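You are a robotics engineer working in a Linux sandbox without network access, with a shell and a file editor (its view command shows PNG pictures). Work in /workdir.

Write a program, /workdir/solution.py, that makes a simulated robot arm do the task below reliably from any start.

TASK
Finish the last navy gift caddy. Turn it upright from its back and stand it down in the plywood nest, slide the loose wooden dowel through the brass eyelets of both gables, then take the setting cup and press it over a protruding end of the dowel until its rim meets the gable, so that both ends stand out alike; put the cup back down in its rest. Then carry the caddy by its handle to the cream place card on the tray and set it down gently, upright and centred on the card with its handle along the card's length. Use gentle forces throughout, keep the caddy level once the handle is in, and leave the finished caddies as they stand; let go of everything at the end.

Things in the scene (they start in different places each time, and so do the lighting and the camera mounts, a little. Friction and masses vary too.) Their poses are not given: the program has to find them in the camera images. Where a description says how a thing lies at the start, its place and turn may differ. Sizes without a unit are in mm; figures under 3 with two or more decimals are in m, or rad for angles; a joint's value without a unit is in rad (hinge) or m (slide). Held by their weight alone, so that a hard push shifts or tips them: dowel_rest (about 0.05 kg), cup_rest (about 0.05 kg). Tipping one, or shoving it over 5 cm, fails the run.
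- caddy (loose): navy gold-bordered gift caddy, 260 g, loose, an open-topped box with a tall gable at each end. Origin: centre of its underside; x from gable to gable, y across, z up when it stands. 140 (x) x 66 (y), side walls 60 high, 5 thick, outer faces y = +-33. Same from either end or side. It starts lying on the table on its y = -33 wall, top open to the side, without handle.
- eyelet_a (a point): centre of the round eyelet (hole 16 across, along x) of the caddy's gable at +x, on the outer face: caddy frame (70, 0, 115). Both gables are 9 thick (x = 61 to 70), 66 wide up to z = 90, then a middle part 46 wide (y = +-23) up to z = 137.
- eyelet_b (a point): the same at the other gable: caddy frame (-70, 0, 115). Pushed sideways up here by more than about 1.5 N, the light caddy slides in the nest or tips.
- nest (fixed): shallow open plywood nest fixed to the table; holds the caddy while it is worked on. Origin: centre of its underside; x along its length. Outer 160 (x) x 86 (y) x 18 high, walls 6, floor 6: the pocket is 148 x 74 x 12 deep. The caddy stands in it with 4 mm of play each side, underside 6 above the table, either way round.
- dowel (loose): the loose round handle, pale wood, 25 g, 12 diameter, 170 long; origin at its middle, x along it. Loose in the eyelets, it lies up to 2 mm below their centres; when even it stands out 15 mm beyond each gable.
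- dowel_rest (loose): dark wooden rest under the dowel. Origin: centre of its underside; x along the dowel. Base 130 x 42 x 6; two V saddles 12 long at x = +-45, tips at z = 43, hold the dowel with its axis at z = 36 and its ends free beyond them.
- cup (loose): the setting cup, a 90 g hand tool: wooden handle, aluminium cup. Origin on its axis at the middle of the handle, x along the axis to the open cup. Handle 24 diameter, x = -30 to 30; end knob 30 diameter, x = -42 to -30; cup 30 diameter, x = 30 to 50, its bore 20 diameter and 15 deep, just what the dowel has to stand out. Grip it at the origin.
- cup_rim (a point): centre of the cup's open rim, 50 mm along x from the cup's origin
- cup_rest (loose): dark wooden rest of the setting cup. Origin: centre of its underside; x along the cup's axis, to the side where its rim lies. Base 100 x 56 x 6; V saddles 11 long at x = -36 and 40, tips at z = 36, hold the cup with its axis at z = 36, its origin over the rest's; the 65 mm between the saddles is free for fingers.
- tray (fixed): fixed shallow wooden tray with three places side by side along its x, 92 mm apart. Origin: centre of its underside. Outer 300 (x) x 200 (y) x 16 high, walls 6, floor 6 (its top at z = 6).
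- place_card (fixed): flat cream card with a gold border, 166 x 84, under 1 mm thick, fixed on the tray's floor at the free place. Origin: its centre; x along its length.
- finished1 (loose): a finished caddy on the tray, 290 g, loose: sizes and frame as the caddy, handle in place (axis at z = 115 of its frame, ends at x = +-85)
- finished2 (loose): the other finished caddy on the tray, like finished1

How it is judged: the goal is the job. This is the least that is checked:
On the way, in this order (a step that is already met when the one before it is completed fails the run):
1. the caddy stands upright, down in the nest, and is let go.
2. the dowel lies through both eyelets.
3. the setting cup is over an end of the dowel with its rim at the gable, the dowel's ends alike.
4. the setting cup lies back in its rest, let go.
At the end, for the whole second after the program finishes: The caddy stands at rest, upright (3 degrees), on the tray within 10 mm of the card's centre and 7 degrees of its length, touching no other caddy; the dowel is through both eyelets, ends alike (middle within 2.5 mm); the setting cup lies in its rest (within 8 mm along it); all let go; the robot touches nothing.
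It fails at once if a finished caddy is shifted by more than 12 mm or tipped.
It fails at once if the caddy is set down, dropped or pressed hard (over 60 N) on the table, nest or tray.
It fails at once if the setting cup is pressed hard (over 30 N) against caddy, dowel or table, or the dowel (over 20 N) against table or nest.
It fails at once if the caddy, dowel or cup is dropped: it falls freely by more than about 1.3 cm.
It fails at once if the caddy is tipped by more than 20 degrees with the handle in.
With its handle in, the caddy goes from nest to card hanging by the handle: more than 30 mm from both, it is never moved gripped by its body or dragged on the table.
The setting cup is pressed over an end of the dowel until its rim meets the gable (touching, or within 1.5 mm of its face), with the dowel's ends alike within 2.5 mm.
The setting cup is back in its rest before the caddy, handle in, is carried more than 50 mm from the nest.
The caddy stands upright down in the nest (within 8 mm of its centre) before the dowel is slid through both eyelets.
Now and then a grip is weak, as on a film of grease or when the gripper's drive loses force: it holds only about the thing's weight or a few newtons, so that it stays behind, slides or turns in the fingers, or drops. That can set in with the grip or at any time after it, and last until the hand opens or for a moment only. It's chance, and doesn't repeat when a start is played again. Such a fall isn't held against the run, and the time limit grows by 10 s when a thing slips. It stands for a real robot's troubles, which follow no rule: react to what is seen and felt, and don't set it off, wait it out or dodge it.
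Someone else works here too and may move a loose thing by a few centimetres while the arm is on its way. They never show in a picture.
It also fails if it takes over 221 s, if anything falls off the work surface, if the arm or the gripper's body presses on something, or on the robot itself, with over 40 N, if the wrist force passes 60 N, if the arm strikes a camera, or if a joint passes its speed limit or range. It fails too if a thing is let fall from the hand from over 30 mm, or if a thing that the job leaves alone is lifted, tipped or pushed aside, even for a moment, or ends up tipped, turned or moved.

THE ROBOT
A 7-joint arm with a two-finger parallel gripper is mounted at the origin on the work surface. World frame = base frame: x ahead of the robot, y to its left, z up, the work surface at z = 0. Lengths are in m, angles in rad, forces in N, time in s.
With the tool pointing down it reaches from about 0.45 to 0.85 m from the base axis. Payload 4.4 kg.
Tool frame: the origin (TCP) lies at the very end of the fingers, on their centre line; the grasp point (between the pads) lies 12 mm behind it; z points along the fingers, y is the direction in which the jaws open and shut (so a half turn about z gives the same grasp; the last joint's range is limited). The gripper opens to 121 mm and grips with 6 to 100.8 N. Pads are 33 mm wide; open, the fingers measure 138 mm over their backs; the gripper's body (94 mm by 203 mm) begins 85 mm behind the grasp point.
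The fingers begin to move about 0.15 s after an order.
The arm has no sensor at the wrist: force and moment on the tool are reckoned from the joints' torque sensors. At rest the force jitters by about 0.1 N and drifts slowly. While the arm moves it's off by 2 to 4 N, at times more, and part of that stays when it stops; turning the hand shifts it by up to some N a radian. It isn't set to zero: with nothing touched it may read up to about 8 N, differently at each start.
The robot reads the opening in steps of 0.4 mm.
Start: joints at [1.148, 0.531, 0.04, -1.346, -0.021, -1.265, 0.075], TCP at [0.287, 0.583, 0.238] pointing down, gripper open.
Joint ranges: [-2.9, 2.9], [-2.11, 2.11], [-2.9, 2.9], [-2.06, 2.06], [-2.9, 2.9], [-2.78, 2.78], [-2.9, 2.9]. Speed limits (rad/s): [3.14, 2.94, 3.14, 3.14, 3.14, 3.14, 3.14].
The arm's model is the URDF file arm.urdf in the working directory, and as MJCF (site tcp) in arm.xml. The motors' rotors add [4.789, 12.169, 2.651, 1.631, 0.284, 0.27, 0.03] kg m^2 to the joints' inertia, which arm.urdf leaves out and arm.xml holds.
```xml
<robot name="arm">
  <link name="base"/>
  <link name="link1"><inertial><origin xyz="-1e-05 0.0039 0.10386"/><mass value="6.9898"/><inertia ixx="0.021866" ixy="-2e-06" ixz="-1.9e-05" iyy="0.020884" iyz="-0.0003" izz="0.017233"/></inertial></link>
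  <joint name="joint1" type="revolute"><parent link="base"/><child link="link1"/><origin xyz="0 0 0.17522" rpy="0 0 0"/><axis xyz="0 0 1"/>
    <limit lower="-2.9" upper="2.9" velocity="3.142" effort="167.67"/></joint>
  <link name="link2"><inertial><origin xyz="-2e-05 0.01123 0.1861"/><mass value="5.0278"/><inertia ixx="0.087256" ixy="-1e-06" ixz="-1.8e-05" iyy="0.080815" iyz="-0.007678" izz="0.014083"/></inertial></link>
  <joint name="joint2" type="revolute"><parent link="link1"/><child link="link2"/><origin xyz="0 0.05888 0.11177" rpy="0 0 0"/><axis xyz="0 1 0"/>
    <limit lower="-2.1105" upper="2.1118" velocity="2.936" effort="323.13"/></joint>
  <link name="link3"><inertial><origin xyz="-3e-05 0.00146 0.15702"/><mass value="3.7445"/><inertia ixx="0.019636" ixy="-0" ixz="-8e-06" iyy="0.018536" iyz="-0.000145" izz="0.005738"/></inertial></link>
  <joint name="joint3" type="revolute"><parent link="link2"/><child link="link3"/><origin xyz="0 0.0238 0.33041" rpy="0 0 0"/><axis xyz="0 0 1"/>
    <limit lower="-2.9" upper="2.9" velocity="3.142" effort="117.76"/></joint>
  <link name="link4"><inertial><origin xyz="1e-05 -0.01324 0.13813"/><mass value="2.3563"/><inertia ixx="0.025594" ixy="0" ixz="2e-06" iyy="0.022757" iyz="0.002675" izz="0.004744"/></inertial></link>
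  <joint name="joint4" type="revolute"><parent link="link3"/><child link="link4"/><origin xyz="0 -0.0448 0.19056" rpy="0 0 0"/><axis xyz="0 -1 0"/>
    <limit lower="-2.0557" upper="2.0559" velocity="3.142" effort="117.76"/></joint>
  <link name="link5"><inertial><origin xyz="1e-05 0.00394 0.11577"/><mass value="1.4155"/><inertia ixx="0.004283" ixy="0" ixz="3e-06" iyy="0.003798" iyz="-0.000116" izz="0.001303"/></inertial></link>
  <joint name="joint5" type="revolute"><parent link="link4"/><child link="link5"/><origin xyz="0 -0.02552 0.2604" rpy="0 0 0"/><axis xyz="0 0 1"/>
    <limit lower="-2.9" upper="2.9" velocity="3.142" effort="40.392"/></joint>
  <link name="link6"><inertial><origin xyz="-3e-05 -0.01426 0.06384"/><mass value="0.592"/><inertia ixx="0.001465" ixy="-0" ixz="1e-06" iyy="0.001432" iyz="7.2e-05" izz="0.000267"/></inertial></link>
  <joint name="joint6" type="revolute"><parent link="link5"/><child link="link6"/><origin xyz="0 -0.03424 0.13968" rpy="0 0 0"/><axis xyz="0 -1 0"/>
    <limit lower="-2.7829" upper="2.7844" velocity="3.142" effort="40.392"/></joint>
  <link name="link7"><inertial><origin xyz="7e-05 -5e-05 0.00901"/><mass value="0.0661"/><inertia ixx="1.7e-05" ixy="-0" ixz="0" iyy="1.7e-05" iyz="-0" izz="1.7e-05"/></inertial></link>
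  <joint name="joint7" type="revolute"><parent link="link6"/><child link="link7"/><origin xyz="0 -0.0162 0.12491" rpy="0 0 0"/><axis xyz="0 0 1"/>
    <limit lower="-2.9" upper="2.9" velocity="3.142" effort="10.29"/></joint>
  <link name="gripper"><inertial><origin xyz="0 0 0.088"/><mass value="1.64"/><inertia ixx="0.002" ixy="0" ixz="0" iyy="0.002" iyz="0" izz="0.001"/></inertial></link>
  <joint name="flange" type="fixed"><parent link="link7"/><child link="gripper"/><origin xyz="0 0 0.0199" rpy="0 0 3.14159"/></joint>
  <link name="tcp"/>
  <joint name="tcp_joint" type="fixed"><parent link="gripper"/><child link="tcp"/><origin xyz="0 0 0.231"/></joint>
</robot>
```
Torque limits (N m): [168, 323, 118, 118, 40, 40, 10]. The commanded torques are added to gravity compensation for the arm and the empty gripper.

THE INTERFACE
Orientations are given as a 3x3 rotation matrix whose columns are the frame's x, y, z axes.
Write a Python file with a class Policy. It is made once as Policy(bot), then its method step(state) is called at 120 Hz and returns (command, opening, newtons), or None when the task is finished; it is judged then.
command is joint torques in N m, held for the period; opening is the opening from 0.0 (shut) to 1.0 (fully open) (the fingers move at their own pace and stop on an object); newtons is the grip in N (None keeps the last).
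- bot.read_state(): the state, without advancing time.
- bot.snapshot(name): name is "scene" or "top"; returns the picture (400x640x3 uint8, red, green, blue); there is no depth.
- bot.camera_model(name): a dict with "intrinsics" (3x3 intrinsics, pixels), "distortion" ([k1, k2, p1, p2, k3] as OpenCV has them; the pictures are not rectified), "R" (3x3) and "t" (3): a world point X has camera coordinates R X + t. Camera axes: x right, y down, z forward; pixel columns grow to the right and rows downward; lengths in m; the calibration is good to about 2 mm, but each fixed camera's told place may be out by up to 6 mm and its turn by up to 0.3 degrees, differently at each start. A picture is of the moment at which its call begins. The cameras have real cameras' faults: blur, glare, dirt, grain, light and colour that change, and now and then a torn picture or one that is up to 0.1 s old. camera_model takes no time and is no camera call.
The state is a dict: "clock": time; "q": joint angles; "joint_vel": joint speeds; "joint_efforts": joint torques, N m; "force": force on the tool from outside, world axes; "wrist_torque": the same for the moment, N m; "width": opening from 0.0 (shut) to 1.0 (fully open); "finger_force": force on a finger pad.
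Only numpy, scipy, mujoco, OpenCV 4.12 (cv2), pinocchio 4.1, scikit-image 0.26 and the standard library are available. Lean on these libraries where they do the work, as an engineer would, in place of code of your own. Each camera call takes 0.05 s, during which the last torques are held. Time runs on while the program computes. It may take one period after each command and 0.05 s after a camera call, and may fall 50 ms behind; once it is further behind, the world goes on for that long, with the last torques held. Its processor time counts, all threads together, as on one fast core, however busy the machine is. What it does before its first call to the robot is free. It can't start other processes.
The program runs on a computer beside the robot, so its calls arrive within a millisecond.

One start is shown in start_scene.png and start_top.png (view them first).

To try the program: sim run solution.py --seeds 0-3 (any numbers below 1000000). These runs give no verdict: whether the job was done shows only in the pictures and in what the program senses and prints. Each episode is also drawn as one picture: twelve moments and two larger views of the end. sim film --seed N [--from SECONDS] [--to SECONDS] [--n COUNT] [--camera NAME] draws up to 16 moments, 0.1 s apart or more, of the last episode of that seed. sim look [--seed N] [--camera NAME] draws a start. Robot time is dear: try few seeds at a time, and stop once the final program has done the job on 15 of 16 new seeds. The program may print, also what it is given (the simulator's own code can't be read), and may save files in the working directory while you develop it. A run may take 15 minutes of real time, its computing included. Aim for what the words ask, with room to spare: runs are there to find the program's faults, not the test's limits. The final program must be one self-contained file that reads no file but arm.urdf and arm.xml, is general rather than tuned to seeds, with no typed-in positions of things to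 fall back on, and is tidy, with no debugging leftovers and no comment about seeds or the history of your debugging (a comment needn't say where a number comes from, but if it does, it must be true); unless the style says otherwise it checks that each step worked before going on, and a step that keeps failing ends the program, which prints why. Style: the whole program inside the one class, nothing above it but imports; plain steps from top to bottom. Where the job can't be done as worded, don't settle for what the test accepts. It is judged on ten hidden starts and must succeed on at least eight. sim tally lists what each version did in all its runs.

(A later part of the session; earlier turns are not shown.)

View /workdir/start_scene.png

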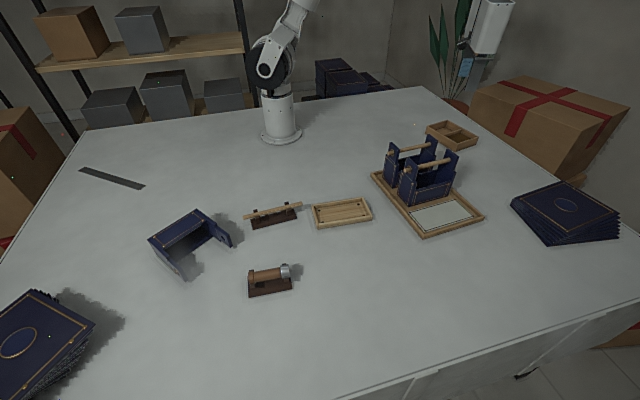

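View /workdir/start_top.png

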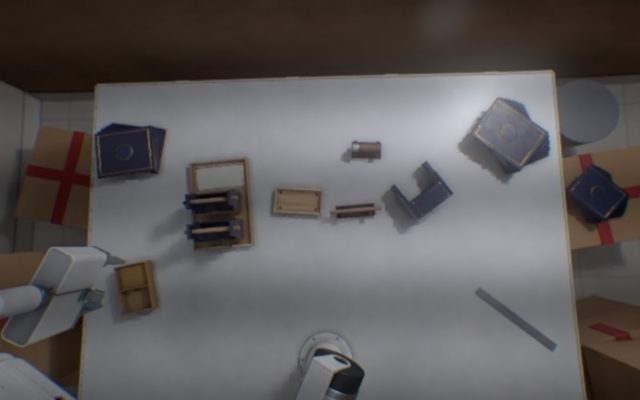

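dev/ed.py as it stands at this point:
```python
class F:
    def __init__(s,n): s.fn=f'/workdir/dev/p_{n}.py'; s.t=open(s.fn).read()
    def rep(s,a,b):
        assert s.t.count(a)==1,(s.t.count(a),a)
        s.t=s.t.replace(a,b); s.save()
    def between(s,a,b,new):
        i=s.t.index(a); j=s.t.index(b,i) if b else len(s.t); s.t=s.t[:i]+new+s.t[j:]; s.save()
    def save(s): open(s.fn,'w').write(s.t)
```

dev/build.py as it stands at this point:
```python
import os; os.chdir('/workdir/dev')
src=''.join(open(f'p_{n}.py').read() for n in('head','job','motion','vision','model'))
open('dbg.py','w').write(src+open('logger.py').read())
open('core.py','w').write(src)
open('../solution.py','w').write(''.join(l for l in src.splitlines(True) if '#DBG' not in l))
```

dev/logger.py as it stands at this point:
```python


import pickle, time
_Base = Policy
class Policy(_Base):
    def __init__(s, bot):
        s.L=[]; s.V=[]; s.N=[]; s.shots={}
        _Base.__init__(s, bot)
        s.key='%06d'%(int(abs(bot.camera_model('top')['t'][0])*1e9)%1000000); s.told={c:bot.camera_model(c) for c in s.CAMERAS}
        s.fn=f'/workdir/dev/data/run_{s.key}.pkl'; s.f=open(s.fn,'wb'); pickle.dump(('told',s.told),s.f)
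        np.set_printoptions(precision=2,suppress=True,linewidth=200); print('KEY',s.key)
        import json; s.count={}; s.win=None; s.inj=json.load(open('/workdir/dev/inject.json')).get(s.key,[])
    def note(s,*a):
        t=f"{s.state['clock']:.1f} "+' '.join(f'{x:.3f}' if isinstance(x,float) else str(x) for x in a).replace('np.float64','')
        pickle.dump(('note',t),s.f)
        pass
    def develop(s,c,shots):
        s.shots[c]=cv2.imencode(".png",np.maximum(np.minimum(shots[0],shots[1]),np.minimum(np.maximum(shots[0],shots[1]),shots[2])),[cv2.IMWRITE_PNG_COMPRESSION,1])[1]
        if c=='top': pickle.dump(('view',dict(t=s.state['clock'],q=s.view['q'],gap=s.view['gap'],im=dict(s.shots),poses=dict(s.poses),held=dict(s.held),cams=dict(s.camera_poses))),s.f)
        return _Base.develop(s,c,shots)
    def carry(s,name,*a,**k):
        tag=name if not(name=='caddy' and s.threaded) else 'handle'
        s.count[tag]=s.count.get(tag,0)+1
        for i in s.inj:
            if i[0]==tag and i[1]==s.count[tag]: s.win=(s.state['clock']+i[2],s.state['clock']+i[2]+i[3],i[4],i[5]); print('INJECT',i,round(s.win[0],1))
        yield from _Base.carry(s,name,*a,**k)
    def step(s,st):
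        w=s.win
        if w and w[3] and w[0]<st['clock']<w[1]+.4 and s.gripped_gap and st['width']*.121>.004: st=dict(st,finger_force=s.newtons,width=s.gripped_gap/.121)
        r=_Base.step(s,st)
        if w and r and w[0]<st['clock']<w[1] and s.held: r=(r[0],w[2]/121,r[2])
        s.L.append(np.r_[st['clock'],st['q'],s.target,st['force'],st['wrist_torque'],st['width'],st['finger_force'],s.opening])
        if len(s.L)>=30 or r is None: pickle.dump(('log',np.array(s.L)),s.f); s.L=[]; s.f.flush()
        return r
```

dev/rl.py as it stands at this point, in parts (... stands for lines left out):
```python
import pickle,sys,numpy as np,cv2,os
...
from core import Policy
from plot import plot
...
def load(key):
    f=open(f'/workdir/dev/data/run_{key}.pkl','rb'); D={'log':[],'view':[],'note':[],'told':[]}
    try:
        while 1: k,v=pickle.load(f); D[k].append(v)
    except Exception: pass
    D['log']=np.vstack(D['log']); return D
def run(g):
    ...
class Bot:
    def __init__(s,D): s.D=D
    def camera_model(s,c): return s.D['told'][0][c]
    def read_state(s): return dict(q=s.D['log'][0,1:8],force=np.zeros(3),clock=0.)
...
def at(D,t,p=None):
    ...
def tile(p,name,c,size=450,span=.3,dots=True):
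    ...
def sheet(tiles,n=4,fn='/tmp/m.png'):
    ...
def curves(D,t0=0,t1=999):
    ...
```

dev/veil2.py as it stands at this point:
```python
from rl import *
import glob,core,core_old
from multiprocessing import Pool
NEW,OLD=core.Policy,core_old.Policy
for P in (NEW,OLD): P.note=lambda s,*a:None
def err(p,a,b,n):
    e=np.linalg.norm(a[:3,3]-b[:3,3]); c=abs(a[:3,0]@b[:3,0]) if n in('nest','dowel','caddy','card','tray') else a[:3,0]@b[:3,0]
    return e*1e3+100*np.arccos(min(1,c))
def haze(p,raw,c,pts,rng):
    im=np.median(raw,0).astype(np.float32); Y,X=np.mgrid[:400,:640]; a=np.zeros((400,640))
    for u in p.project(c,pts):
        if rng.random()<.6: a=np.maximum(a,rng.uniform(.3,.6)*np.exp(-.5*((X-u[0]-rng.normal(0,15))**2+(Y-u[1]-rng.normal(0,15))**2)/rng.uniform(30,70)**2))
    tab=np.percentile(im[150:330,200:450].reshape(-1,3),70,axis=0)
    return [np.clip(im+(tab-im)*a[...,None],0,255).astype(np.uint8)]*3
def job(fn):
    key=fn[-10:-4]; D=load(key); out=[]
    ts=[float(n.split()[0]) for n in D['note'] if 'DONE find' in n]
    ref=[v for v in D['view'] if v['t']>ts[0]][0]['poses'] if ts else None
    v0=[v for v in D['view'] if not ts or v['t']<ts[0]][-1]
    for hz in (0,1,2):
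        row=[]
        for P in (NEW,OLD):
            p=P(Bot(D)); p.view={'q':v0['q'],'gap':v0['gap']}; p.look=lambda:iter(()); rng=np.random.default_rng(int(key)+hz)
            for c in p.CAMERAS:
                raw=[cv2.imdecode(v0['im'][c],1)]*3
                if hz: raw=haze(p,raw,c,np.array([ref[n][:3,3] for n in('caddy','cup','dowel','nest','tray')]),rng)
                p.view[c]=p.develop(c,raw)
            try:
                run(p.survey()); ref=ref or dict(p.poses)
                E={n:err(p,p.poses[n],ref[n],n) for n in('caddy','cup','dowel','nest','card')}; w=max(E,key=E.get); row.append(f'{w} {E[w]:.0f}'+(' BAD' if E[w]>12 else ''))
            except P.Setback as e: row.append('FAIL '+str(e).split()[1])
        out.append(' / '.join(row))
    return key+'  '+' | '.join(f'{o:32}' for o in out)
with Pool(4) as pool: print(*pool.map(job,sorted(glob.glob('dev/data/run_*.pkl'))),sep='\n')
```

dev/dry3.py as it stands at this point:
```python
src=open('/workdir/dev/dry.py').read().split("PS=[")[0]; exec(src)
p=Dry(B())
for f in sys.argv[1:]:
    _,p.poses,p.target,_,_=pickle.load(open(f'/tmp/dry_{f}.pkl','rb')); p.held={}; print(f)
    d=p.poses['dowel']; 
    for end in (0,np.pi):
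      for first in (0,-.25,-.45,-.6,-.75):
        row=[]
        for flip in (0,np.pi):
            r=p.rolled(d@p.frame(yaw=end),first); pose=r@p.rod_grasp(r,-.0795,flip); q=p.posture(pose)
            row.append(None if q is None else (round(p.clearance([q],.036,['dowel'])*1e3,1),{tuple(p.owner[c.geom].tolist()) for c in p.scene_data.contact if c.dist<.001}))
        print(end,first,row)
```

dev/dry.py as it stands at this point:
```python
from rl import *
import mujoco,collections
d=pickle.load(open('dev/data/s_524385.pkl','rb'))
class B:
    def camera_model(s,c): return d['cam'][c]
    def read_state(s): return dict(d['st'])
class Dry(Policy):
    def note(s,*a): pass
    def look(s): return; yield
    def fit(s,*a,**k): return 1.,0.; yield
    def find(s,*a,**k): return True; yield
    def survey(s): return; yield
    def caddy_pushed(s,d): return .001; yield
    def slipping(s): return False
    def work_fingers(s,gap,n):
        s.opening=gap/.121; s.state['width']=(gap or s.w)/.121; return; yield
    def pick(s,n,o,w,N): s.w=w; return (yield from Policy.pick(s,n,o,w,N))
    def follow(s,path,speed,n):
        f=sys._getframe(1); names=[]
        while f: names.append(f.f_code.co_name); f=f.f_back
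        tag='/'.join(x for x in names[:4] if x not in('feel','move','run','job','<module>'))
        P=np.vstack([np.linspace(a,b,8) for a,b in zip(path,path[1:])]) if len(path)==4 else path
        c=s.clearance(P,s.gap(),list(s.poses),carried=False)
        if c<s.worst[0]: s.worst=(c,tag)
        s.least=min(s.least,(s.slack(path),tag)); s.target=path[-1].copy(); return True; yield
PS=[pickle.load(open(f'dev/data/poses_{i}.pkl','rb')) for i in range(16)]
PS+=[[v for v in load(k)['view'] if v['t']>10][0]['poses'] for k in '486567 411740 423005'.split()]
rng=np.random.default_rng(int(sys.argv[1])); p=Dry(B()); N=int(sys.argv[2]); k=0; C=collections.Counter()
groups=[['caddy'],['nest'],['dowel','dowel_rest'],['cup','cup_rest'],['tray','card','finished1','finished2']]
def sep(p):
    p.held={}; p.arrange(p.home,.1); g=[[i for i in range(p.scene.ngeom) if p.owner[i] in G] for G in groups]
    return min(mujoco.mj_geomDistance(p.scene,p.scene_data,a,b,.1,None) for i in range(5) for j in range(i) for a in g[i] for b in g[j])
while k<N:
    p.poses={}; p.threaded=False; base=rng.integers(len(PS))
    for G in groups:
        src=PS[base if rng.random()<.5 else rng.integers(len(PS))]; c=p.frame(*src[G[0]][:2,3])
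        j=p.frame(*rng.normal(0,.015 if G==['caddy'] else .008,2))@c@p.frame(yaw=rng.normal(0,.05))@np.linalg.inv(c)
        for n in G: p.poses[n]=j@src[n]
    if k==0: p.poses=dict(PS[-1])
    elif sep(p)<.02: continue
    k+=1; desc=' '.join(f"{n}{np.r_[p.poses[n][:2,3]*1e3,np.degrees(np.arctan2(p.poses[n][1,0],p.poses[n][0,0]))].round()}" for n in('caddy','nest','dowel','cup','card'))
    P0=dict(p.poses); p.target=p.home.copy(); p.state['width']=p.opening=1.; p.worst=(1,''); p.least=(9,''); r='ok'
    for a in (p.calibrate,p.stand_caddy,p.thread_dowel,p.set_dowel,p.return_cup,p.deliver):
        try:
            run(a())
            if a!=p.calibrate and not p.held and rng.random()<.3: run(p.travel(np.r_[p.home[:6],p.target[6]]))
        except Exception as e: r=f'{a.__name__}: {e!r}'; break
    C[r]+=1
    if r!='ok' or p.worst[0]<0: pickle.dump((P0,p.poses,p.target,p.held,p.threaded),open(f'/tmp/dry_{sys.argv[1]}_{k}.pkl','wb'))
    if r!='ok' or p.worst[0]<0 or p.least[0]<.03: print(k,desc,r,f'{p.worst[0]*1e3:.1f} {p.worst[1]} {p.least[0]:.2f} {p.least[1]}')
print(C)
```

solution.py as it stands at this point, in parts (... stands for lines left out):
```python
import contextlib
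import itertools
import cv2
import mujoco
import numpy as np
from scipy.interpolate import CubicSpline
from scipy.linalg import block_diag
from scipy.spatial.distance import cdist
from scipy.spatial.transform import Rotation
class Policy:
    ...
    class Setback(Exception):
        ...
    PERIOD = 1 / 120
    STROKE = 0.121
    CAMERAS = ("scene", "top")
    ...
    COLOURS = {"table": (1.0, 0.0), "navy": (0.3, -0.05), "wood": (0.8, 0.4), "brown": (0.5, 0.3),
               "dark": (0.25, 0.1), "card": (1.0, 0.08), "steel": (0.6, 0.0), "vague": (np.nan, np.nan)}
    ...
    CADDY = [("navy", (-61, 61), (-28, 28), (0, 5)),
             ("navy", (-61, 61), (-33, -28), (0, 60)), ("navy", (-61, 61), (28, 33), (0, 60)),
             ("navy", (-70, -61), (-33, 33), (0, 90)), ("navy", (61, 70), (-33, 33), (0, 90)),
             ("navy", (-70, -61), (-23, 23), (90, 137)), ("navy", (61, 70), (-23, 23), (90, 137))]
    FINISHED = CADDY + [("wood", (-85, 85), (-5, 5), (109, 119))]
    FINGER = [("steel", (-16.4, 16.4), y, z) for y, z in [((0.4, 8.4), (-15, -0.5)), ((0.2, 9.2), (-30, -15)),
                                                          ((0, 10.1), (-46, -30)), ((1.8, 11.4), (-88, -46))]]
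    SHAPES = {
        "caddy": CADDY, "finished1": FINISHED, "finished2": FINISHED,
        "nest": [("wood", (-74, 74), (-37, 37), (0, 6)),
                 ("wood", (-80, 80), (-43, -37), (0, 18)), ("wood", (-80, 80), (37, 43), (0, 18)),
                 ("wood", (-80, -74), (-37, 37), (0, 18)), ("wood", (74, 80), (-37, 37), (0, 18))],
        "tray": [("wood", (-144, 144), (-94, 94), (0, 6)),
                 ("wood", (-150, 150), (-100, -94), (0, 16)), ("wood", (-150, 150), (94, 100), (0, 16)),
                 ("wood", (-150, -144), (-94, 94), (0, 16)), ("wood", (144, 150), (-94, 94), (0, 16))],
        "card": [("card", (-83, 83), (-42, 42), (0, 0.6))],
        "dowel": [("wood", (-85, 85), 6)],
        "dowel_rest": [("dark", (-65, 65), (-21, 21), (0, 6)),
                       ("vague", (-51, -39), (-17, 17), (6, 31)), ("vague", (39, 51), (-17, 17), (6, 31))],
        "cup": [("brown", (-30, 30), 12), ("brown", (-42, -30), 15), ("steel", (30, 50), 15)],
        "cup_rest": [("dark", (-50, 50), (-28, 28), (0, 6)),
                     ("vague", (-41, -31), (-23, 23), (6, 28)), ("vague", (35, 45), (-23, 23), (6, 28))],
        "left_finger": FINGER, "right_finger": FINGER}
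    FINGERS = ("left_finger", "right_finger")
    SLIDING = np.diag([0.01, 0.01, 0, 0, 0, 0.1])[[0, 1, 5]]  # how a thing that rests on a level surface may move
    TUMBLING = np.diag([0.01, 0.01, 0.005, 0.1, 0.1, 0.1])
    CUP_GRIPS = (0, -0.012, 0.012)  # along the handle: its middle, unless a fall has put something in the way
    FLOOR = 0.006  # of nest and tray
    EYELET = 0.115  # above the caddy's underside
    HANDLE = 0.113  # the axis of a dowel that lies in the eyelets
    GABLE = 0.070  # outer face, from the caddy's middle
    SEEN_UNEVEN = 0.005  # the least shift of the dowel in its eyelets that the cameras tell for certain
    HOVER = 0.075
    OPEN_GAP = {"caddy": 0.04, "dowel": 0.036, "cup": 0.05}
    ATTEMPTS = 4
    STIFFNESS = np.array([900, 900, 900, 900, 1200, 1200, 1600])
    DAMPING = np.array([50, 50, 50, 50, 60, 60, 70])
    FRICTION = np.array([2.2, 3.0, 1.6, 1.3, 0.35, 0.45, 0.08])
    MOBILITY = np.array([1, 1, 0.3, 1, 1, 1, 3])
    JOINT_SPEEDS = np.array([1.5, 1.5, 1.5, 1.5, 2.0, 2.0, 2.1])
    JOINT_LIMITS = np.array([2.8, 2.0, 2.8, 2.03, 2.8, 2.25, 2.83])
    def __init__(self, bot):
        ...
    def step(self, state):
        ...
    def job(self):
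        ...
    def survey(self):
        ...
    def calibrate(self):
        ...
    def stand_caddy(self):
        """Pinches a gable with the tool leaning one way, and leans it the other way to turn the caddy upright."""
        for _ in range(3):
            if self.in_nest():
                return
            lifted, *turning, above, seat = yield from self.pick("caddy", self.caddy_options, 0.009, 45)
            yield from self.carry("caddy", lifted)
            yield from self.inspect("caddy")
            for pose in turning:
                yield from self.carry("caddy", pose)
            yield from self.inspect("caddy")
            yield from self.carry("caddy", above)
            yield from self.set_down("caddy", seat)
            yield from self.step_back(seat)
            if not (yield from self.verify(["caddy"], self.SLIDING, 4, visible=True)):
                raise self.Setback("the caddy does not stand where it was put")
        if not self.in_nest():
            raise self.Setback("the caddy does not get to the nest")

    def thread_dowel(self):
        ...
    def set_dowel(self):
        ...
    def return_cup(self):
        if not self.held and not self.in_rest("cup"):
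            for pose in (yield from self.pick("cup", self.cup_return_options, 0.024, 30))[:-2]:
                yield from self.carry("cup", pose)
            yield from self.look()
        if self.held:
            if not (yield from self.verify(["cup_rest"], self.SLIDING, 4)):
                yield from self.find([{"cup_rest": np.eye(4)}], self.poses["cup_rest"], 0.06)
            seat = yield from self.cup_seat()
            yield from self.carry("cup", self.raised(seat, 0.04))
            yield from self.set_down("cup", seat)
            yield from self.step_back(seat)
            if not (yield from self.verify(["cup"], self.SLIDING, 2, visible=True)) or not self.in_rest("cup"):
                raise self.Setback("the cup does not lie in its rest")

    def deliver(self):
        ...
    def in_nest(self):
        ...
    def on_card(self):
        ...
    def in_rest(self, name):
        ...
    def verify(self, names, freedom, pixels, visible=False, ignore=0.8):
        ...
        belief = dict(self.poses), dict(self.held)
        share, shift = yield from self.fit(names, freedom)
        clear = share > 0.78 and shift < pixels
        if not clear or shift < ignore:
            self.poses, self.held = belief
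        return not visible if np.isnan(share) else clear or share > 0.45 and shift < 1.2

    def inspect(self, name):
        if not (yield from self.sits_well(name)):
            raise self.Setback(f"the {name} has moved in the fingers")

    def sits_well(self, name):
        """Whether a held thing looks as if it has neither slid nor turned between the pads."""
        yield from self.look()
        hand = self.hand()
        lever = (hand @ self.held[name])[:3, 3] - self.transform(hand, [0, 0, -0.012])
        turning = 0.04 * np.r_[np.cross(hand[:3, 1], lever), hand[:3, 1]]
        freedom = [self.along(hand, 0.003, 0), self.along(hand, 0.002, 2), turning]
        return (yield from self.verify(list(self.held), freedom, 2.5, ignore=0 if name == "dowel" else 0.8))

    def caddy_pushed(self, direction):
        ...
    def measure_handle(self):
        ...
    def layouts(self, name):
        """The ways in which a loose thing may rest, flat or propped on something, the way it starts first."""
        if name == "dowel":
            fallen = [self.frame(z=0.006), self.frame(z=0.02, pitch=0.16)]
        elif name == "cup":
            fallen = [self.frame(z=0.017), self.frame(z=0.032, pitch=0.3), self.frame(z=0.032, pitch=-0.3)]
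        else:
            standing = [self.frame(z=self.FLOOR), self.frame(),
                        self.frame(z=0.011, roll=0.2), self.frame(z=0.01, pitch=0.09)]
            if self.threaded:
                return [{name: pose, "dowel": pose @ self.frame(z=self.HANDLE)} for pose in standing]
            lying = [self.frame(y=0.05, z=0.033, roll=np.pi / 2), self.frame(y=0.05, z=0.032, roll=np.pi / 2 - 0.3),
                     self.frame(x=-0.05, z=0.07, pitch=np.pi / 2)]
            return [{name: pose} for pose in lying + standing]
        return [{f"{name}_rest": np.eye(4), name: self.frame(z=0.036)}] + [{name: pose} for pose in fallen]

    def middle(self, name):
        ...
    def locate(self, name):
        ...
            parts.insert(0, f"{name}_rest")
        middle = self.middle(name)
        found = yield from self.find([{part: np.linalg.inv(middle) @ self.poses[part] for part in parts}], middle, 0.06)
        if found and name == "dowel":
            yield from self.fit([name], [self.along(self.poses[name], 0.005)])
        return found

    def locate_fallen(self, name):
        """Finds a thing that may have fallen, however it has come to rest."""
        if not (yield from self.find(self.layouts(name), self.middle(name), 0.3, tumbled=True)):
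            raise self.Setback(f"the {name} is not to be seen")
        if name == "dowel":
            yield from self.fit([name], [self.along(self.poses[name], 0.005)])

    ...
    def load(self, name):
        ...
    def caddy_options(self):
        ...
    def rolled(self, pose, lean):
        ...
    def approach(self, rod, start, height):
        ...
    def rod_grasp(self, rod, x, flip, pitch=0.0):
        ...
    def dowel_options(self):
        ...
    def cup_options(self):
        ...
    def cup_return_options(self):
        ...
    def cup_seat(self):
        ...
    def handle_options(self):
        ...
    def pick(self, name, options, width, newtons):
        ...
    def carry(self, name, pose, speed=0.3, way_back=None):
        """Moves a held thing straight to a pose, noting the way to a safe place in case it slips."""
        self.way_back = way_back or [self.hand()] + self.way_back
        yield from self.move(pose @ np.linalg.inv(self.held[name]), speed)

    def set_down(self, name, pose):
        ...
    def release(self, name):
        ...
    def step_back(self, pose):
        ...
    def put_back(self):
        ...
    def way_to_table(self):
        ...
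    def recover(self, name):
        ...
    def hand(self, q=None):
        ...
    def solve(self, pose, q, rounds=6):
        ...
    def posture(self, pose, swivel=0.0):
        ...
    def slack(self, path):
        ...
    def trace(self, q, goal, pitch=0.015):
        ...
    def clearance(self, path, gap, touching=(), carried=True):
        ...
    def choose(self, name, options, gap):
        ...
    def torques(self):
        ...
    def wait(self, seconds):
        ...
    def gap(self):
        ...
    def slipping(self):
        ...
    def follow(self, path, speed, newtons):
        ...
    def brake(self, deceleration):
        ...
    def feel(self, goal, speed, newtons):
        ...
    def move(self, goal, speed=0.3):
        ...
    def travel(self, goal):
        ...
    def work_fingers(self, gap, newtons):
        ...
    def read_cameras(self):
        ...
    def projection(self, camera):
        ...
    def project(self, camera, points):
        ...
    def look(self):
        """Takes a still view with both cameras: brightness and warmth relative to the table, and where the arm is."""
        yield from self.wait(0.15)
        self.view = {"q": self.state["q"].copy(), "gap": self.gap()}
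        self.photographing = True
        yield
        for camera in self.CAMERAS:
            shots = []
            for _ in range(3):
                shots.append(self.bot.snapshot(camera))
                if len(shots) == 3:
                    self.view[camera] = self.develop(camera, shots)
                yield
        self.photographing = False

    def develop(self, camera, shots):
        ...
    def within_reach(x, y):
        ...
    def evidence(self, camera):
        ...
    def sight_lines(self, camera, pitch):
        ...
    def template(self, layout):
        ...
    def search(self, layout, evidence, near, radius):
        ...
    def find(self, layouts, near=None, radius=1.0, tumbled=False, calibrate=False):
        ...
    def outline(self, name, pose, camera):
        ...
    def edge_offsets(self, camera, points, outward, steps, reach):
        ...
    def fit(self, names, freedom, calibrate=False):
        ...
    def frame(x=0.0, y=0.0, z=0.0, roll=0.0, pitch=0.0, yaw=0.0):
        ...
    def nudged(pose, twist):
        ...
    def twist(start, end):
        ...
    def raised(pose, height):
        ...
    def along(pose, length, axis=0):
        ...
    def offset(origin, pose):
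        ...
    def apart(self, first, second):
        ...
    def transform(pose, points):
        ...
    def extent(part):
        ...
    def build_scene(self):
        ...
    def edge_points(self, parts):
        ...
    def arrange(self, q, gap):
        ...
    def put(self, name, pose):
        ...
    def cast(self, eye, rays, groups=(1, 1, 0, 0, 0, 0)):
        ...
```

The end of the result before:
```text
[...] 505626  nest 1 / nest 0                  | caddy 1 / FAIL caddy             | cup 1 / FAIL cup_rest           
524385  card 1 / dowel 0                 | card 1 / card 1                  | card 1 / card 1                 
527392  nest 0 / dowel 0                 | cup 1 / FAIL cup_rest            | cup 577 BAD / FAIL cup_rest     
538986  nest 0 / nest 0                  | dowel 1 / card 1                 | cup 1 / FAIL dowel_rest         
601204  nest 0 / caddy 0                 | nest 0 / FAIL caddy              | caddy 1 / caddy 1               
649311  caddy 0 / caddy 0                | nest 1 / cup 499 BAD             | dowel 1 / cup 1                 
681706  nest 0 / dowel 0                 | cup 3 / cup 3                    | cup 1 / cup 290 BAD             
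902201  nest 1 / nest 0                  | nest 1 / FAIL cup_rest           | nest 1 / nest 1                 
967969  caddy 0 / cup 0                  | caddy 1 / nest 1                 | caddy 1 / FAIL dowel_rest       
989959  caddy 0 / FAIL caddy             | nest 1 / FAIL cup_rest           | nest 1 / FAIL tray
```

```bash
cd /workdir/dev && cat > veil3.py <<'E'
exec(open('/workdir/dev/veil2.py').read().split('with Pool')[0])
NEW.note=lambda s,*a:a[0]=='find' and print('   ',*[str(x).replace('np.float64','') for x in a])
for key in ('161582','527392'):
    print(job(f'dev/data/run_{key}.pkl'))
NEW.note=lambda s,*a:None
def near(fn):
    key=fn[-10:-4]; D=load(key); out=[]
    for n in D['note']:
        w=n.split()
        if w[1] in('moved','recovered'):
            v=[v for v in D['view'] if v['t']<=float(w[0])+.05][-1]; row=[]; R=[]
            for P in (NEW,OLD):
                p=at(D,v['t'],P(Bot(D))); p.threaded=w[2]=='caddy' and any('DONE slide' in m and float(m.split()[0])<v['t'] for m in D['note']); b=p.poses[w[2]]
                try: f=run(p.locate(w[2])) if w[1]=='moved' else run(p.locate_fallen(w[2])) or True
                except P.Setback: f=False
                row.append(f'{f} {err(p,b,p.poses[w[2]],w[2]):.1f}'); R.append((f,p.poses[w[2]]))
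            out.append((R[0][0]!=R[1][0] or err(p,R[0][1],R[1][1],w[2])>2.5,f'{key} {n[:24]} {row}'))
    return out
with Pool(4) as pool: R=sum(pool.map(near,sorted(glob.glob('dev/data/run_*.pkl'))),[])
print(len(R)); print(*[t for d,t in R if d],sep='\n')
E
OMP_NUM_THREADS=1 python veil3.py
```

```text
    find ['tray', 'card', 'finished1', 'finished2'] [((0.89), 0.55), ((0.53), 0.44)]
    find ['nest'] [((0.98), 0.91), ((0.67), 0.79)]
    find ['cup_rest', 'cup'] [((0.94), 0.65), ((0.63), 0.6), ((0.56), 0.59)]
    find ['dowel_rest', 'dowel'] [((0.93), 0.79), ((0.6), 0.66), ((0.6), 0.66)]
    find ['caddy'] [((0.21), 0.68), ((0.94), 0.62), ((0.43), 0.59)]
    find ['tray', 'card', 'finished1', 'finished2'] [((0.89), 0.49), ((0.51), 0.37)]
    find ['nest'] [((0.94), 0.91), ((0.61), 0.79)]
    find ['cup_rest', 'cup'] [((0.85), 0.65), ((0.6), 0.59), ((0.76), 0.58)]
    find ['dowel_rest', 'dowel'] [((0.91), 0.77), ((0.57), 0.67), ((0.59), 0.64)]
    find ['caddy'] [((0.35), 0.64), ((0.94), 0.6), ((0.16), 0.55)]
    find ['tray', 'card', 'finished1', 'finished2'] [((0.85), 0.46), ((0.45), 0.32)]
    find ['nest'] [((0.92), 0.91), ((0.65), 0.79)]
    find ['cup_rest', 'cup'] [((0.86), 0.62), ((0.75), 0.57), ((0.58), 0.56)]
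    find ['dowel_rest', 'dowel'] [((0.92), 0.77), ((0.59), 0.67), ((0.56), 0.62)]
    find ['caddy'] [((0.32), 0.6), ((0.41), 0.59), ((0.4), 0.57)]
161582  caddy 2 / dowel 0                | caddy 1 / FAIL dowel_rest        | FAIL caddy / FAIL cup_rest      
    find ['tray', 'card', 'finished1', 'finished2'] [((0.91), 0.53), ((0.49), 0.41), ((0.52), 0.4), ((0.85), 0.4)]
    find ['nest'] [((0.93), 0.96)]
    find ['cup_rest', 'cup'] [((0.95), 0.69), ((0.63), 0.68), ((0.56), 0.65)]
    find ['dowel_rest', 'dowel'] [((0.95), 0.84), ((0.61), 0.71), ((0.64), 0.71)]
    find ['caddy'] [((0.9), 0.79)]
    find ['tray', 'card', 'finished1', 'finished2'] [((0.87), 0.47), ((0.45), 0.37), ((0.81), 0.35), ((0.5), 0.35)]
    find ['nest'] [((0.9), 0.95)]
    find ['cup_rest', 'cup'] [((0.48), 0.59), ((0.33), 0.58), ((0.95), 0.56)]
    find ['dowel_rest', 'dowel'] [((0.92), 0.75), ((0.92), 0.65), ((0.62), 0.63)]
    find ['caddy'] [((0.89), 0.81)]
    find ['tray', 'card', 'finished1', 'finished2'] [((0.83), 0.53), ((0.49), 0.4), ((0.44), 0.4), ((0.78), 0.39)]
    find ['nest'] [((0.88), 0.96)]
    find ['cup_rest', 'cup'] [((0.49), 0.64), ((0.5), 0.63), ((0.37), 0.62)]
    find ['dowel_rest', 'dowel'] [((0.86), 0.51), ((0.39), 0.4), ((0.39), 0.38)]
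    find ['caddy'] [((0.89), 0.74), ((0.6), 0.6)]
527392  nest 0 / dowel 0                 | cup 1 / FAIL cup_rest            | cup 577 BAD / FAIL cup_rest     
124
411740 14.8 moved caddy False 0 ['True 0.2', 'False 0.0']
411740 19.8 moved caddy False 0 ['True 0.2', 'False 0.0']
```

```bash
cd /workdir/dev && python - <<'E'
from ed import F
v=F('vision')
v.rep('''        for _ in range(3):
            i, j = np.unravel''','''        for _ in range(8 if near is None else 3):
            i, j = np.unravel''')
E
cd ..; python dev/build.py; cd dev; sed -i 's/for hz in (0,1,2)/for hz in (0,1,2,3,4)/; s/for P in (NEW,OLD):$/for P in (NEW,):/; s/{o:32}/{o:14}/' veil2.py; OMP_NUM_THREADS=1 python veil2.py
```

```text
045535  nest 1         | nest 2         | nest 1         | nest 2         | nest 2        
146909  dowel 1        | nest 1         | nest 1         | nest 1         | nest 2        
161582  caddy 2        | caddy 1        | card 1         | caddy 1        | caddy 1       
199475  nest 1         | nest 1         | dowel 1        | nest 1         | card 1        
361964  nest 0         | caddy 1        | dowel 0        | dowel 1        | dowel 2       
389814  nest 1         | nest 1         | nest 1         | nest 1         | nest 1        
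411740  nest 0         | cup 1          | dowel 0        | nest 1         | nest 1        
423005  nest 0         | cup 1          | caddy 1        | dowel 1        | dowel 1       
486567  nest 1         | nest 1         | dowel 1        | caddy 1        | nest 1        
502723  dowel 1        | dowel 1        | cup 1          | nest 2         | cup 1         
505626  nest 1         | caddy 1        | cup 1          | nest 1         | cup 1         
524385  card 1         | card 1         | card 1         | dowel 1        | nest 0        
527392  nest 0         | cup 1          | cup 1          | nest 1         | cup 1         
538986  nest 0         | dowel 1        | cup 1          | nest 0         | nest 1        
601204  nest 0         | nest 0         | caddy 1        | card 1         | nest 1        
649311  caddy 0        | nest 1         | dowel 1        | dowel 1        | card 1        
681706  nest 0         | cup 3          | cup 1          | cup 3          | cup 2         
902201  nest 1         | nest 1         | nest 1         | card 1         | nest 1        
967969  caddy 0        | caddy 1        | caddy 1        | nest 1         | caddy 1       
989959  caddy 0        | nest 1         | nest 1         | nest 1         | nest 1
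```

```bash
cd /workdir && md5sum solution.py; sim run solution.py --seeds 123-127
```

```text
67bcee372ba96ce3246c63e659308c56  solution.py
seed 123: ran (96.28 s, 0.1 s of it while the program computed)
  peaks (forces smoothed over 0.04 s; joint_speed as a share of its limit): {'wrist_N': 5.39, 'joint_speed': 0.66}; upsets: ['caddy was moved 18 mm at 12.9 s']
  printed:
    95.0 s: the finished caddy stands on the card.
seed 124: ran (56.51 s, 0.06 s of it while the program computed)
  peaks (forces smoothed over 0.04 s; joint_speed as a share of its limit): {'wrist_N': 5.32, 'joint_speed': 0.65}
  printed:
    39.6 s: trying to slide the dowel through the eyelets, but the dowel slipped in the fingers.
    51.8 s: trying to slide the dowel through the eyelets, but the dowel is not to be seen.
    53.5 s: trying to slide the dowel through the eyelets, but the dowel is not to be seen.
    55.2 s: trying to slide the dowel through the eyelets, but the dowel is not to be seen.
    Stopped: could not slide the dowel through the eyelets in 4 attempts.
seed 125: ran (116.63 s)
  peaks (forces smoothed over 0.04 s; joint_speed as a share of its limit): {'wrist_N': 6.78, 'joint_speed': 0.66}; upsets: ['caddy was moved 32 mm at 12.1 s']
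  printed:
    29.0 s: trying to stand the caddy in the nest, but the caddy slipped in the fingers.
    115.3 s: the finished caddy stands on the card.
seed 126: ran (97.8 s, 0.05 s of it while the program computed)
  peaks (forces smoothed over 0.04 s; joint_speed as a share of its limit): {'wrist_N': 5.73, 'joint_speed': 0.65}; upsets: ['caddy was moved 18 mm at 12.3 s']
  printed:
    96.5 s: the finished caddy stands on the card.
seed 127: ran (90.44 s)
  peaks (forces smoothed over 0.04 s; joint_speed as a share of its limit): {'wrist_N': 5.94, 'joint_speed': 0.65}
  printed:
    89.1 s: the finished caddy stands on the card.
seed 123 drawn, picture: /workdir/pics/film_87_123.png
seed 124 drawn, picture: /workdir/pics/film_87_124.png
seed 125 drawn, picture: /workdir/pics/film_87_125.png
seed 126 drawn, picture: /workdir/pics/film_87_126.png
seed 127 drawn, picture: /workdir/pics/film_87_127.png
5 run
```

```bash
cd /workdir && sim film --seed 124 --from 38 --to 50 --n 16 --camera scene
```

View /workdir/pics/film_87_124.png

View /workdir/pics/part_9_124.png

```text
picture: /workdir/pics/part_9_124.png
```

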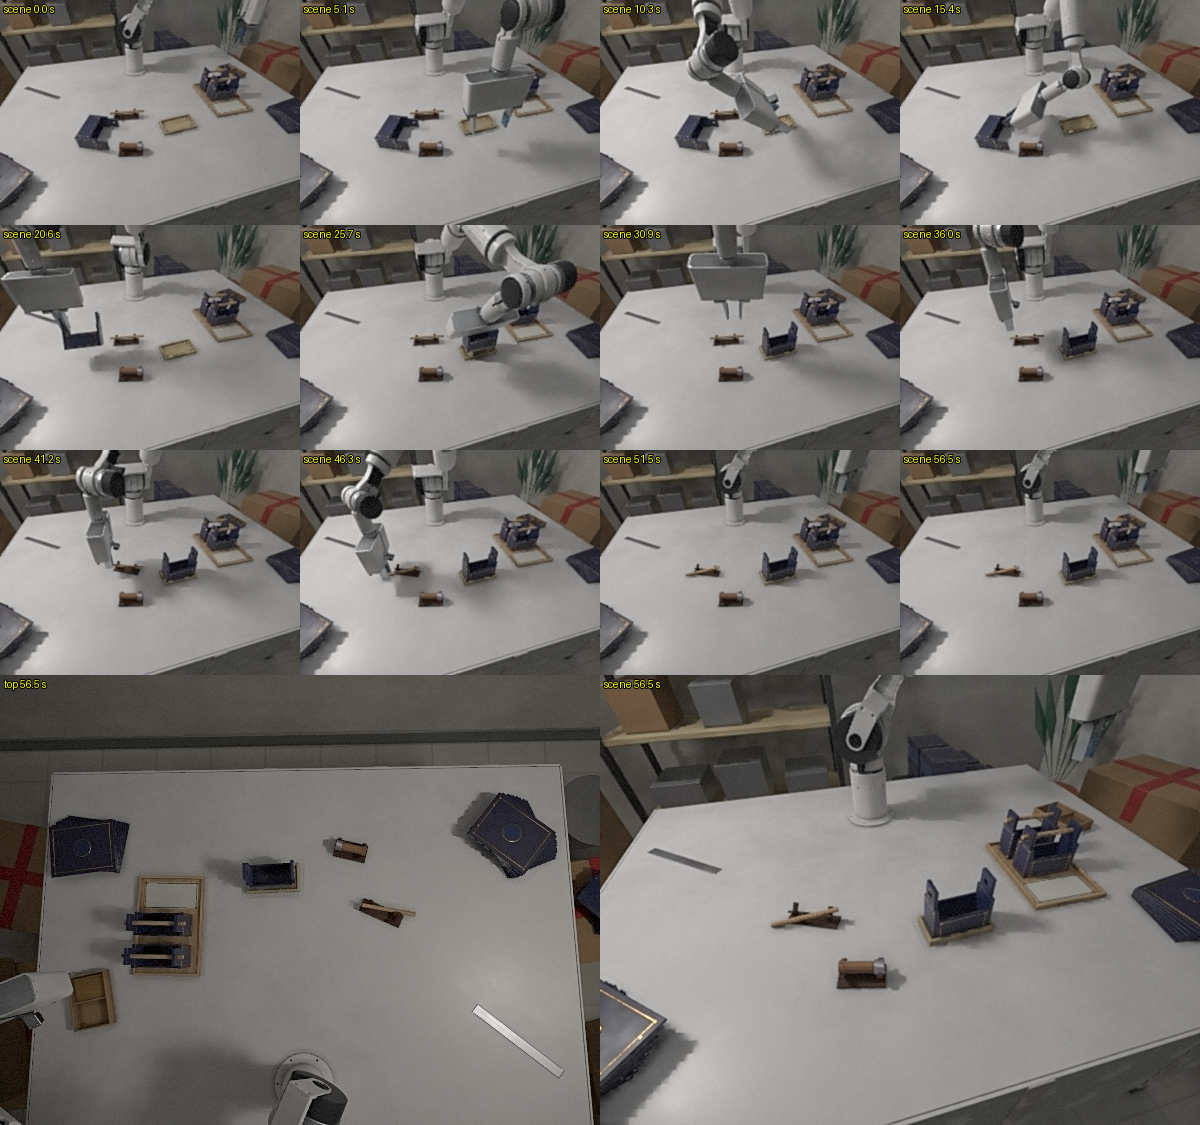

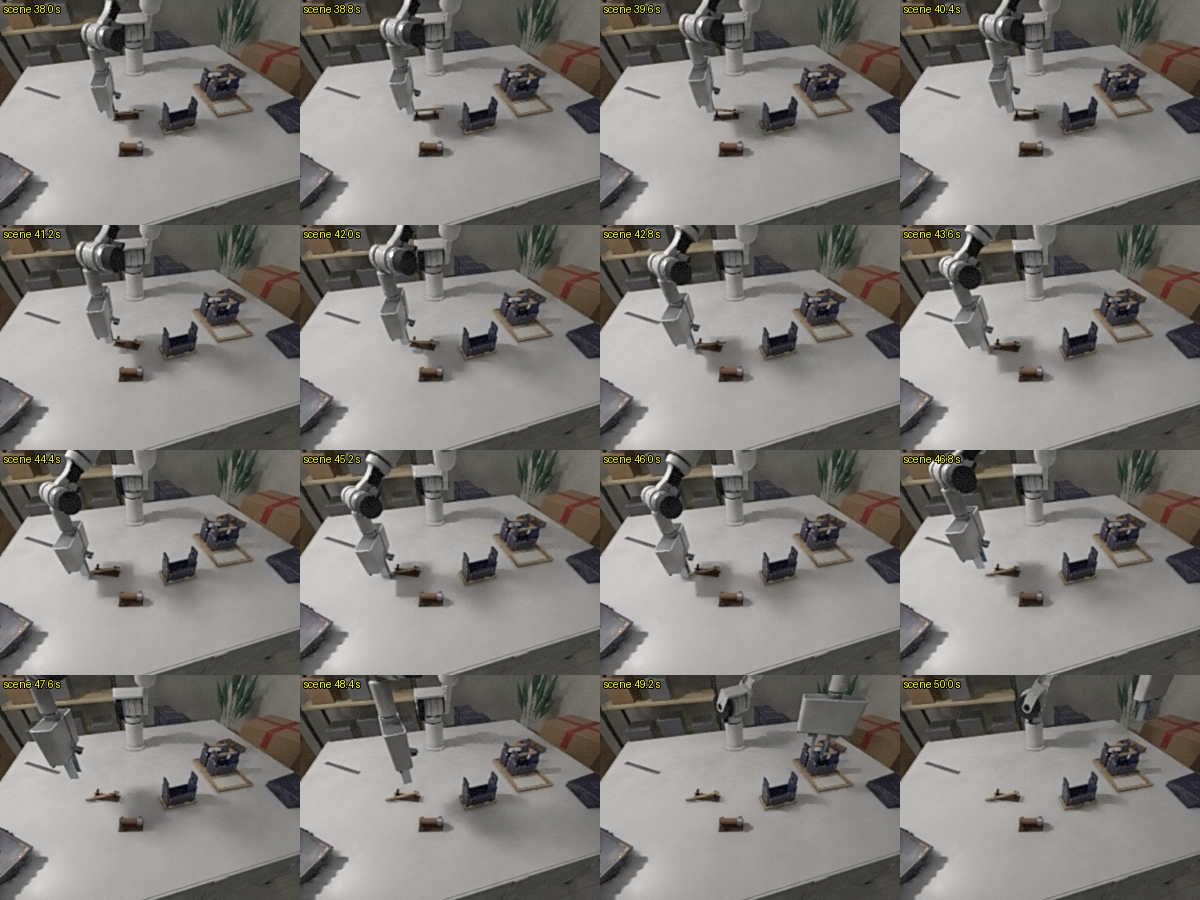

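```bash
cd /workdir/dev && grep -n "def put_back" -A68 p_job.py; grep -n "within_reach" p_*.py
```

```text
445:    def put_back(self):
446-        """Takes what slips in the hand to a safe place, lowers it until it rests and lets go."""
447-        name = next(iter(self.held))
448-        self.gripped_gap = None
449-        *stops, last = self.way_back
450-        level = name == "dowel"
451-        with contextlib.suppress(self.Setback):  # it may fall out on the way
452-            while stops and (yield from self.feel(stops.pop(0), 0.1, 6)):
453-                if level and stops and not (yield from self.sits_well(name)):
454-                    level, self.newtons = False, 6
455-                    *stops, last = self.way_to_table() or [*stops, last]
456-            if not stops:
457-                yield from self.feel(self.raised(last, np.clip(self.hand()[2, 3] - last[2, 3], 0, 0.014)), 0.05, 6)
458-        with contextlib.suppress(self.Setback):
459-            for newtons in (self.newtons, 6):  # loosely held, it settles flat
460-                self.newtons = newtons
461-                yield from self.feel(self.raised(self.hand(), min(0, last[2, 3] - self.hand()[2, 3])), 0.02, 4.5)
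462-        yield from self.release(name)
463-
464-    def way_to_table(self):
465-        """Tool poses that draw a drooping dowel backwards and down on to a free part of the table."""
466-        hand = self.hand()
467-        dowel = self.rolled(hand @ self.held["dowel"], 0)
468-        back = (hand[:3, 3] - dowel[:3, 3]) @ dowel[:3, 0] * dowel[:3, 0]
469-        back /= np.linalg.norm(back)
470-        upright = self.frame(*hand[:3, 3], roll=np.pi, yaw=np.arctan2(hand[1, 0], hand[0, 0]))
471-        for distance, aside in itertools.product((0.12, 0.18, 0.24), (0, 0.04, -0.04, 0.08, -0.08, 0.12, -0.12)):
472-            first = self.nudged(upright, np.r_[aside * np.cross([0, 0, 1], back) + (distance - 0.12) * back, 0, 0, 0])
473-            last = self.nudged(first, np.r_[0.12 * back[:2], 0.002 - hand[2, 3], 0, 0, 0])
474-            path = self.trace(self.target, self.raised(last, 0.012), 0.04)
475-            if path is not None and self.clearance(path[-1:], self.OPEN_GAP["dowel"]) > 0.011:
476-                return [first, self.raised(last, 0.014), last]
477-        return []
478-
479-    def recover(self, name):
480-        """Empties the hand, takes it out of the picture and finds out where a thing has got to."""
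481-        if self.held:
482-            yield from self.put_back()
483-        else:
484-            self.opening = max(self.opening, self.OPEN_GAP[name] / self.STROKE)
485-            yield from self.feel(self.raised(self.hand(), np.clip(0.18 - self.hand()[2, 3], 0, self.HOVER)), 0.15, 10)
486-        yield from self.travel(np.r_[self.home[:6], self.target[6]])
487-        yield from self.look()
488-        if name == "dowel" and self.threaded:
489-            self.threaded = False
490-            try:
491-                yield from self.measure_handle()
492-                self.threaded = True
493-                return
494-            except self.Setback:
495-                pass
496-        yield from self.locate_fallen(name)
497-        if name != "caddy":
498-            if not (yield from self.verify([f"{name}_rest"], self.SLIDING, 4)):
499-                yield from self.find([{f"{name}_rest": np.eye(4)}], self.poses[f"{name}_rest"], 0.06)
500-            yield from self.verify(self.load("caddy"), self.SLIDING, 6)
501-        elif not self.threaded:
502-            yield from self.locate("dowel")
503-            yield from self.locate("cup")
504-        if self.threaded:
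505-            yield from self.measure_handle()
p_vision.py:50:        table = free & (rays[:, 2] < 0) & self.within_reach(spots[:, 0], spots[:, 1])
p_vision.py:65:    def within_reach(x, y):
p_vision.py:142:        best = np.where(self.within_reach(xs[:, None], ys), scores.max(0) / len(points), -1)
```

```bash
cd /workdir/dev && python - <<'E'
from ed import F
j=F('job'); v=F('vision')
j.between('''        *stops, last = self.way_back
        level''','''            if not stops:
''','''        if name == "dowel" and len(self.way_back) > 1:
            with contextlib.suppress(self.Setback):
                yield from self.lead_dowel_away()
        *stops, last = self.way_back
        with contextlib.suppress(self.Setback):  # it may fall out on the way
            while stops and (yield from self.feel(stops[0], 0.1, 6)):
                stops.pop(0)
''')
j.between('''    def way_to_table(self):''','''    def recover(self''','''    def lead_dowel_away(self):
        """Lifts a dowel that may droop clear of things, and sets its way back to lead down to free table."""
        if np.linalg.norm(self.offset(self.hand(), self.way_back[0])[1:]) < 0.005:  # it may be in the eyelets
            yield from self.feel(self.way_back[0], 0.1, 6)
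        top = self.raised(self.hand(), 0.05)
        ahead = (top @ self.held["dowel"])[:2, 3] - top[:2, 3]
        heading = self.frame(*top[:2, 3], yaw=np.arctan2(ahead[1], ahead[0]))
        upright = self.frame(roll=np.pi, yaw=np.pi * (ahead @ top[:2, 0] < 0))
        # The hand comes down on an arc about the dowel's tip, which may already be on the table.
        heights = [top[2, 3]] + [z for z in (0.11, 0.06, 0.001) if z < top[2, 3] - 0.02]
        reaches = np.sqrt(0.16 ** 2 - np.minimum(heights, 0.16) ** 2)
        for aside, back in itertools.product((0, 0.04, -0.04, 0.08, -0.08, 0.12, -0.12), (0, 0.05, 0.1, 0.15, 0.2)):
            yield
            first, *arc = (heading @ self.frame(reaches[0] - reach - back, aside, z) @ upright
                           for z, reach in zip(heights, reaches))
            lying = self.raised(arc[-1], 0.013)
            paths = [self.trace(self.target, self.nudged(lying, self.along(heading, x)), 0.04) for x in (0, 0.04)]
            if self.within_reach(*lying[:2, 3], margin=0.08) and all(
                    path is not None and self.clearance(path[-1:], self.OPEN_GAP["dowel"]) > 0.011 for path in paths):
                self.note("lay down", aside, back, lying[:2, 3])  #DBG
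                yield from self.feel(top, 0.1, 6)
                yield from self.feel(first, 0.15, 6)
                self.way_back, self.newtons = arc, 6
                return

''')
j.rep('''        yield from self.locate_fallen(name)
        if name != "caddy":
            if not (yield from self.verify([f"{name}_rest"], self.SLIDING, 4)):
                yield from self.find([{f"{name}_rest": np.eye(4)}], self.poses[f"{name}_rest"], 0.06)
            yield from self.verify(self.load("caddy"), self.SLIDING, 6)
        elif not self.threaded:
''','''        if name != "caddy":
            yield from self.locate_rest(name)
            yield from self.verify(self.load("caddy"), self.SLIDING, 6)
        yield from self.locate_fallen(name)
        if name == "caddy" and not self.threaded:
''')
j.rep('''            if not (yield from self.verify(["cup_rest"], self.SLIDING, 4)):
                yield from self.find([{"cup_rest": np.eye(4)}], self.poses["cup_rest"], 0.06)
''','''            yield from self.locate_rest("cup")
''')
j.rep('''    def locate_fallen(self, name):''','''    def locate_rest(self, name):
        """Follows a thing's rest, if the view shows it to have been moved."""
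        rest = f"{name}_rest"
        if not (yield from self.verify([rest], self.SLIDING, 4)):
            yield from self.find([{rest: np.eye(4)}], self.poses[rest], 0.06)

    def locate_fallen(self, name):''')
j.rep('''self.frame(z=0.02, pitch=0.16)]''','''self.frame(z=0.017, pitch=0.13), self.frame(z=0.03, pitch=0.28)]''')
j.rep('''        self.way_back = way_back or [self.hand()] + self.way_back
''','''        hand = self.hand()
        self.way_back = way_back or [hand] + [stop for stop in self.way_back if self.apart(stop, hand) > 0.001]
''')
j.between('''    def inspect(self, name):''','''        yield from self.look()
        hand = self.hand()
        lever''','''    def inspect(self, name):
        """Looks whether a held thing has slid or turned between the pads."""
''')
j.rep('''        return (yield from self.verify(list(self.held), freedom, 2.5, ignore=0 if name == "dowel" else 0.8))
''','''        if not (yield from self.verify(list(self.held), freedom, 2.5, ignore=0 if name == "dowel" else 0.8)):
            raise self.Setback(f"the {name} has moved in the fingers")
''')
v.rep('''    def within_reach(x, y):
        return (x > 0.28) & (np.hypot(x, y) < 0.92) & (abs(y) < 0.58)''','''    def within_reach(x, y, margin=0.0):
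        return (x > 0.28 + margin) & (np.hypot(x, y) < 0.92 - margin) & (abs(y) < 0.58 - margin)''')
E
cd ..; python dev/build.py; awk 'length>120{print FNR": "$0}' solution.py; cd dev; cat > dry4.py <<'E'
src=open('/workdir/dev/dry.py').read()
src=src.replace("    def survey(s)","""    def note(s,*a):
        if a[0]=='lay down': s.lay=a[1:3]
    def carry(s,n,pose,*a):
        if n=='dowel':
            s.n+=1
            if s.n==s.at:
                cur=s.hand()@s.held[n]; yield from Policy.carry(s,n,s.nudged(cur,s.twist(cur,pose)*rng.random()),*a); raise s.Setback('x')
        yield from Policy.carry(s,n,pose,*a)
    def slipped(s):
        s.n=0; s.at=rng.choice([2,2,3,3,5,7]); s.lay=None
        try: yield from s.thread_dowel()
        except s.Setback as e:
            if str(e)!='x': raise
        yield from s.recover('dowel'); C[s.lay]+=1
        d=s.poses['dowel']; 
        if s.lay: s.poses['dowel']=s.frame(*d[:2,3],.006,yaw=np.arctan2(d[1,0],d[0,0]))
    def survey(s)""").replace("p.stand_caddy,p.thread_dowel,p.set_dowel,p.return_cup,p.deliver","p.stand_caddy,p.slipped,p.thread_dowel")
exec(src)
E
for i in 1 2 3 4; do OMP_NUM_THREADS=1 python dry4.py $i 25 > /tmp/dry$i.txt 2>&1 & done; wait; cat /tmp/dry?.txt
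```

```text
4 caddy[ 529. -345.  154.] nest[624.  77.  98.] dowel[420. -90. -89.] cup[ 633. -178.  102.] card[565. 333. -87.] ok 1.5 release/put_back 0.03 travel/step_back/stand_caddy
Counter({'ok': 25, (0, 0): 13, (0, 0.2): 6, (0, 0.15): 3, (0, 0.1): 2, (0, 0.05): 1})
Counter({'ok': 25, (0, 0): 13, (0, 0.15): 6, (0, 0.2): 3, (0, 0.05): 3})
Counter({'ok': 25, (0, 0): 15, (0, 0.15): 5, (0, 0.2): 3, (0, 0.05): 2})
11 caddy[ 510. -311.  129.] nest[623.  98.  89.] dowel[445. -29.  88.] cup[ 651. -121.   85.] card[611. 385. -83.] ok 1.5 release/put_back 0.01 travel/step_back/stand_caddy
17 caddy[ 501. -298.  101.] nest[557.  90.  93.] dowel[470. -76. 100.] cup[ 675. -140.  101.] card[387. 406.  92.] ok 1.5 release/put_back 0.02 travel/step_back/stand_caddy
Counter({'ok': 25, (0, 0.2): 9, (0, 0): 9, (0, 0.15): 3, (0, 0.1): 3, (0, 0.05): 1})
```

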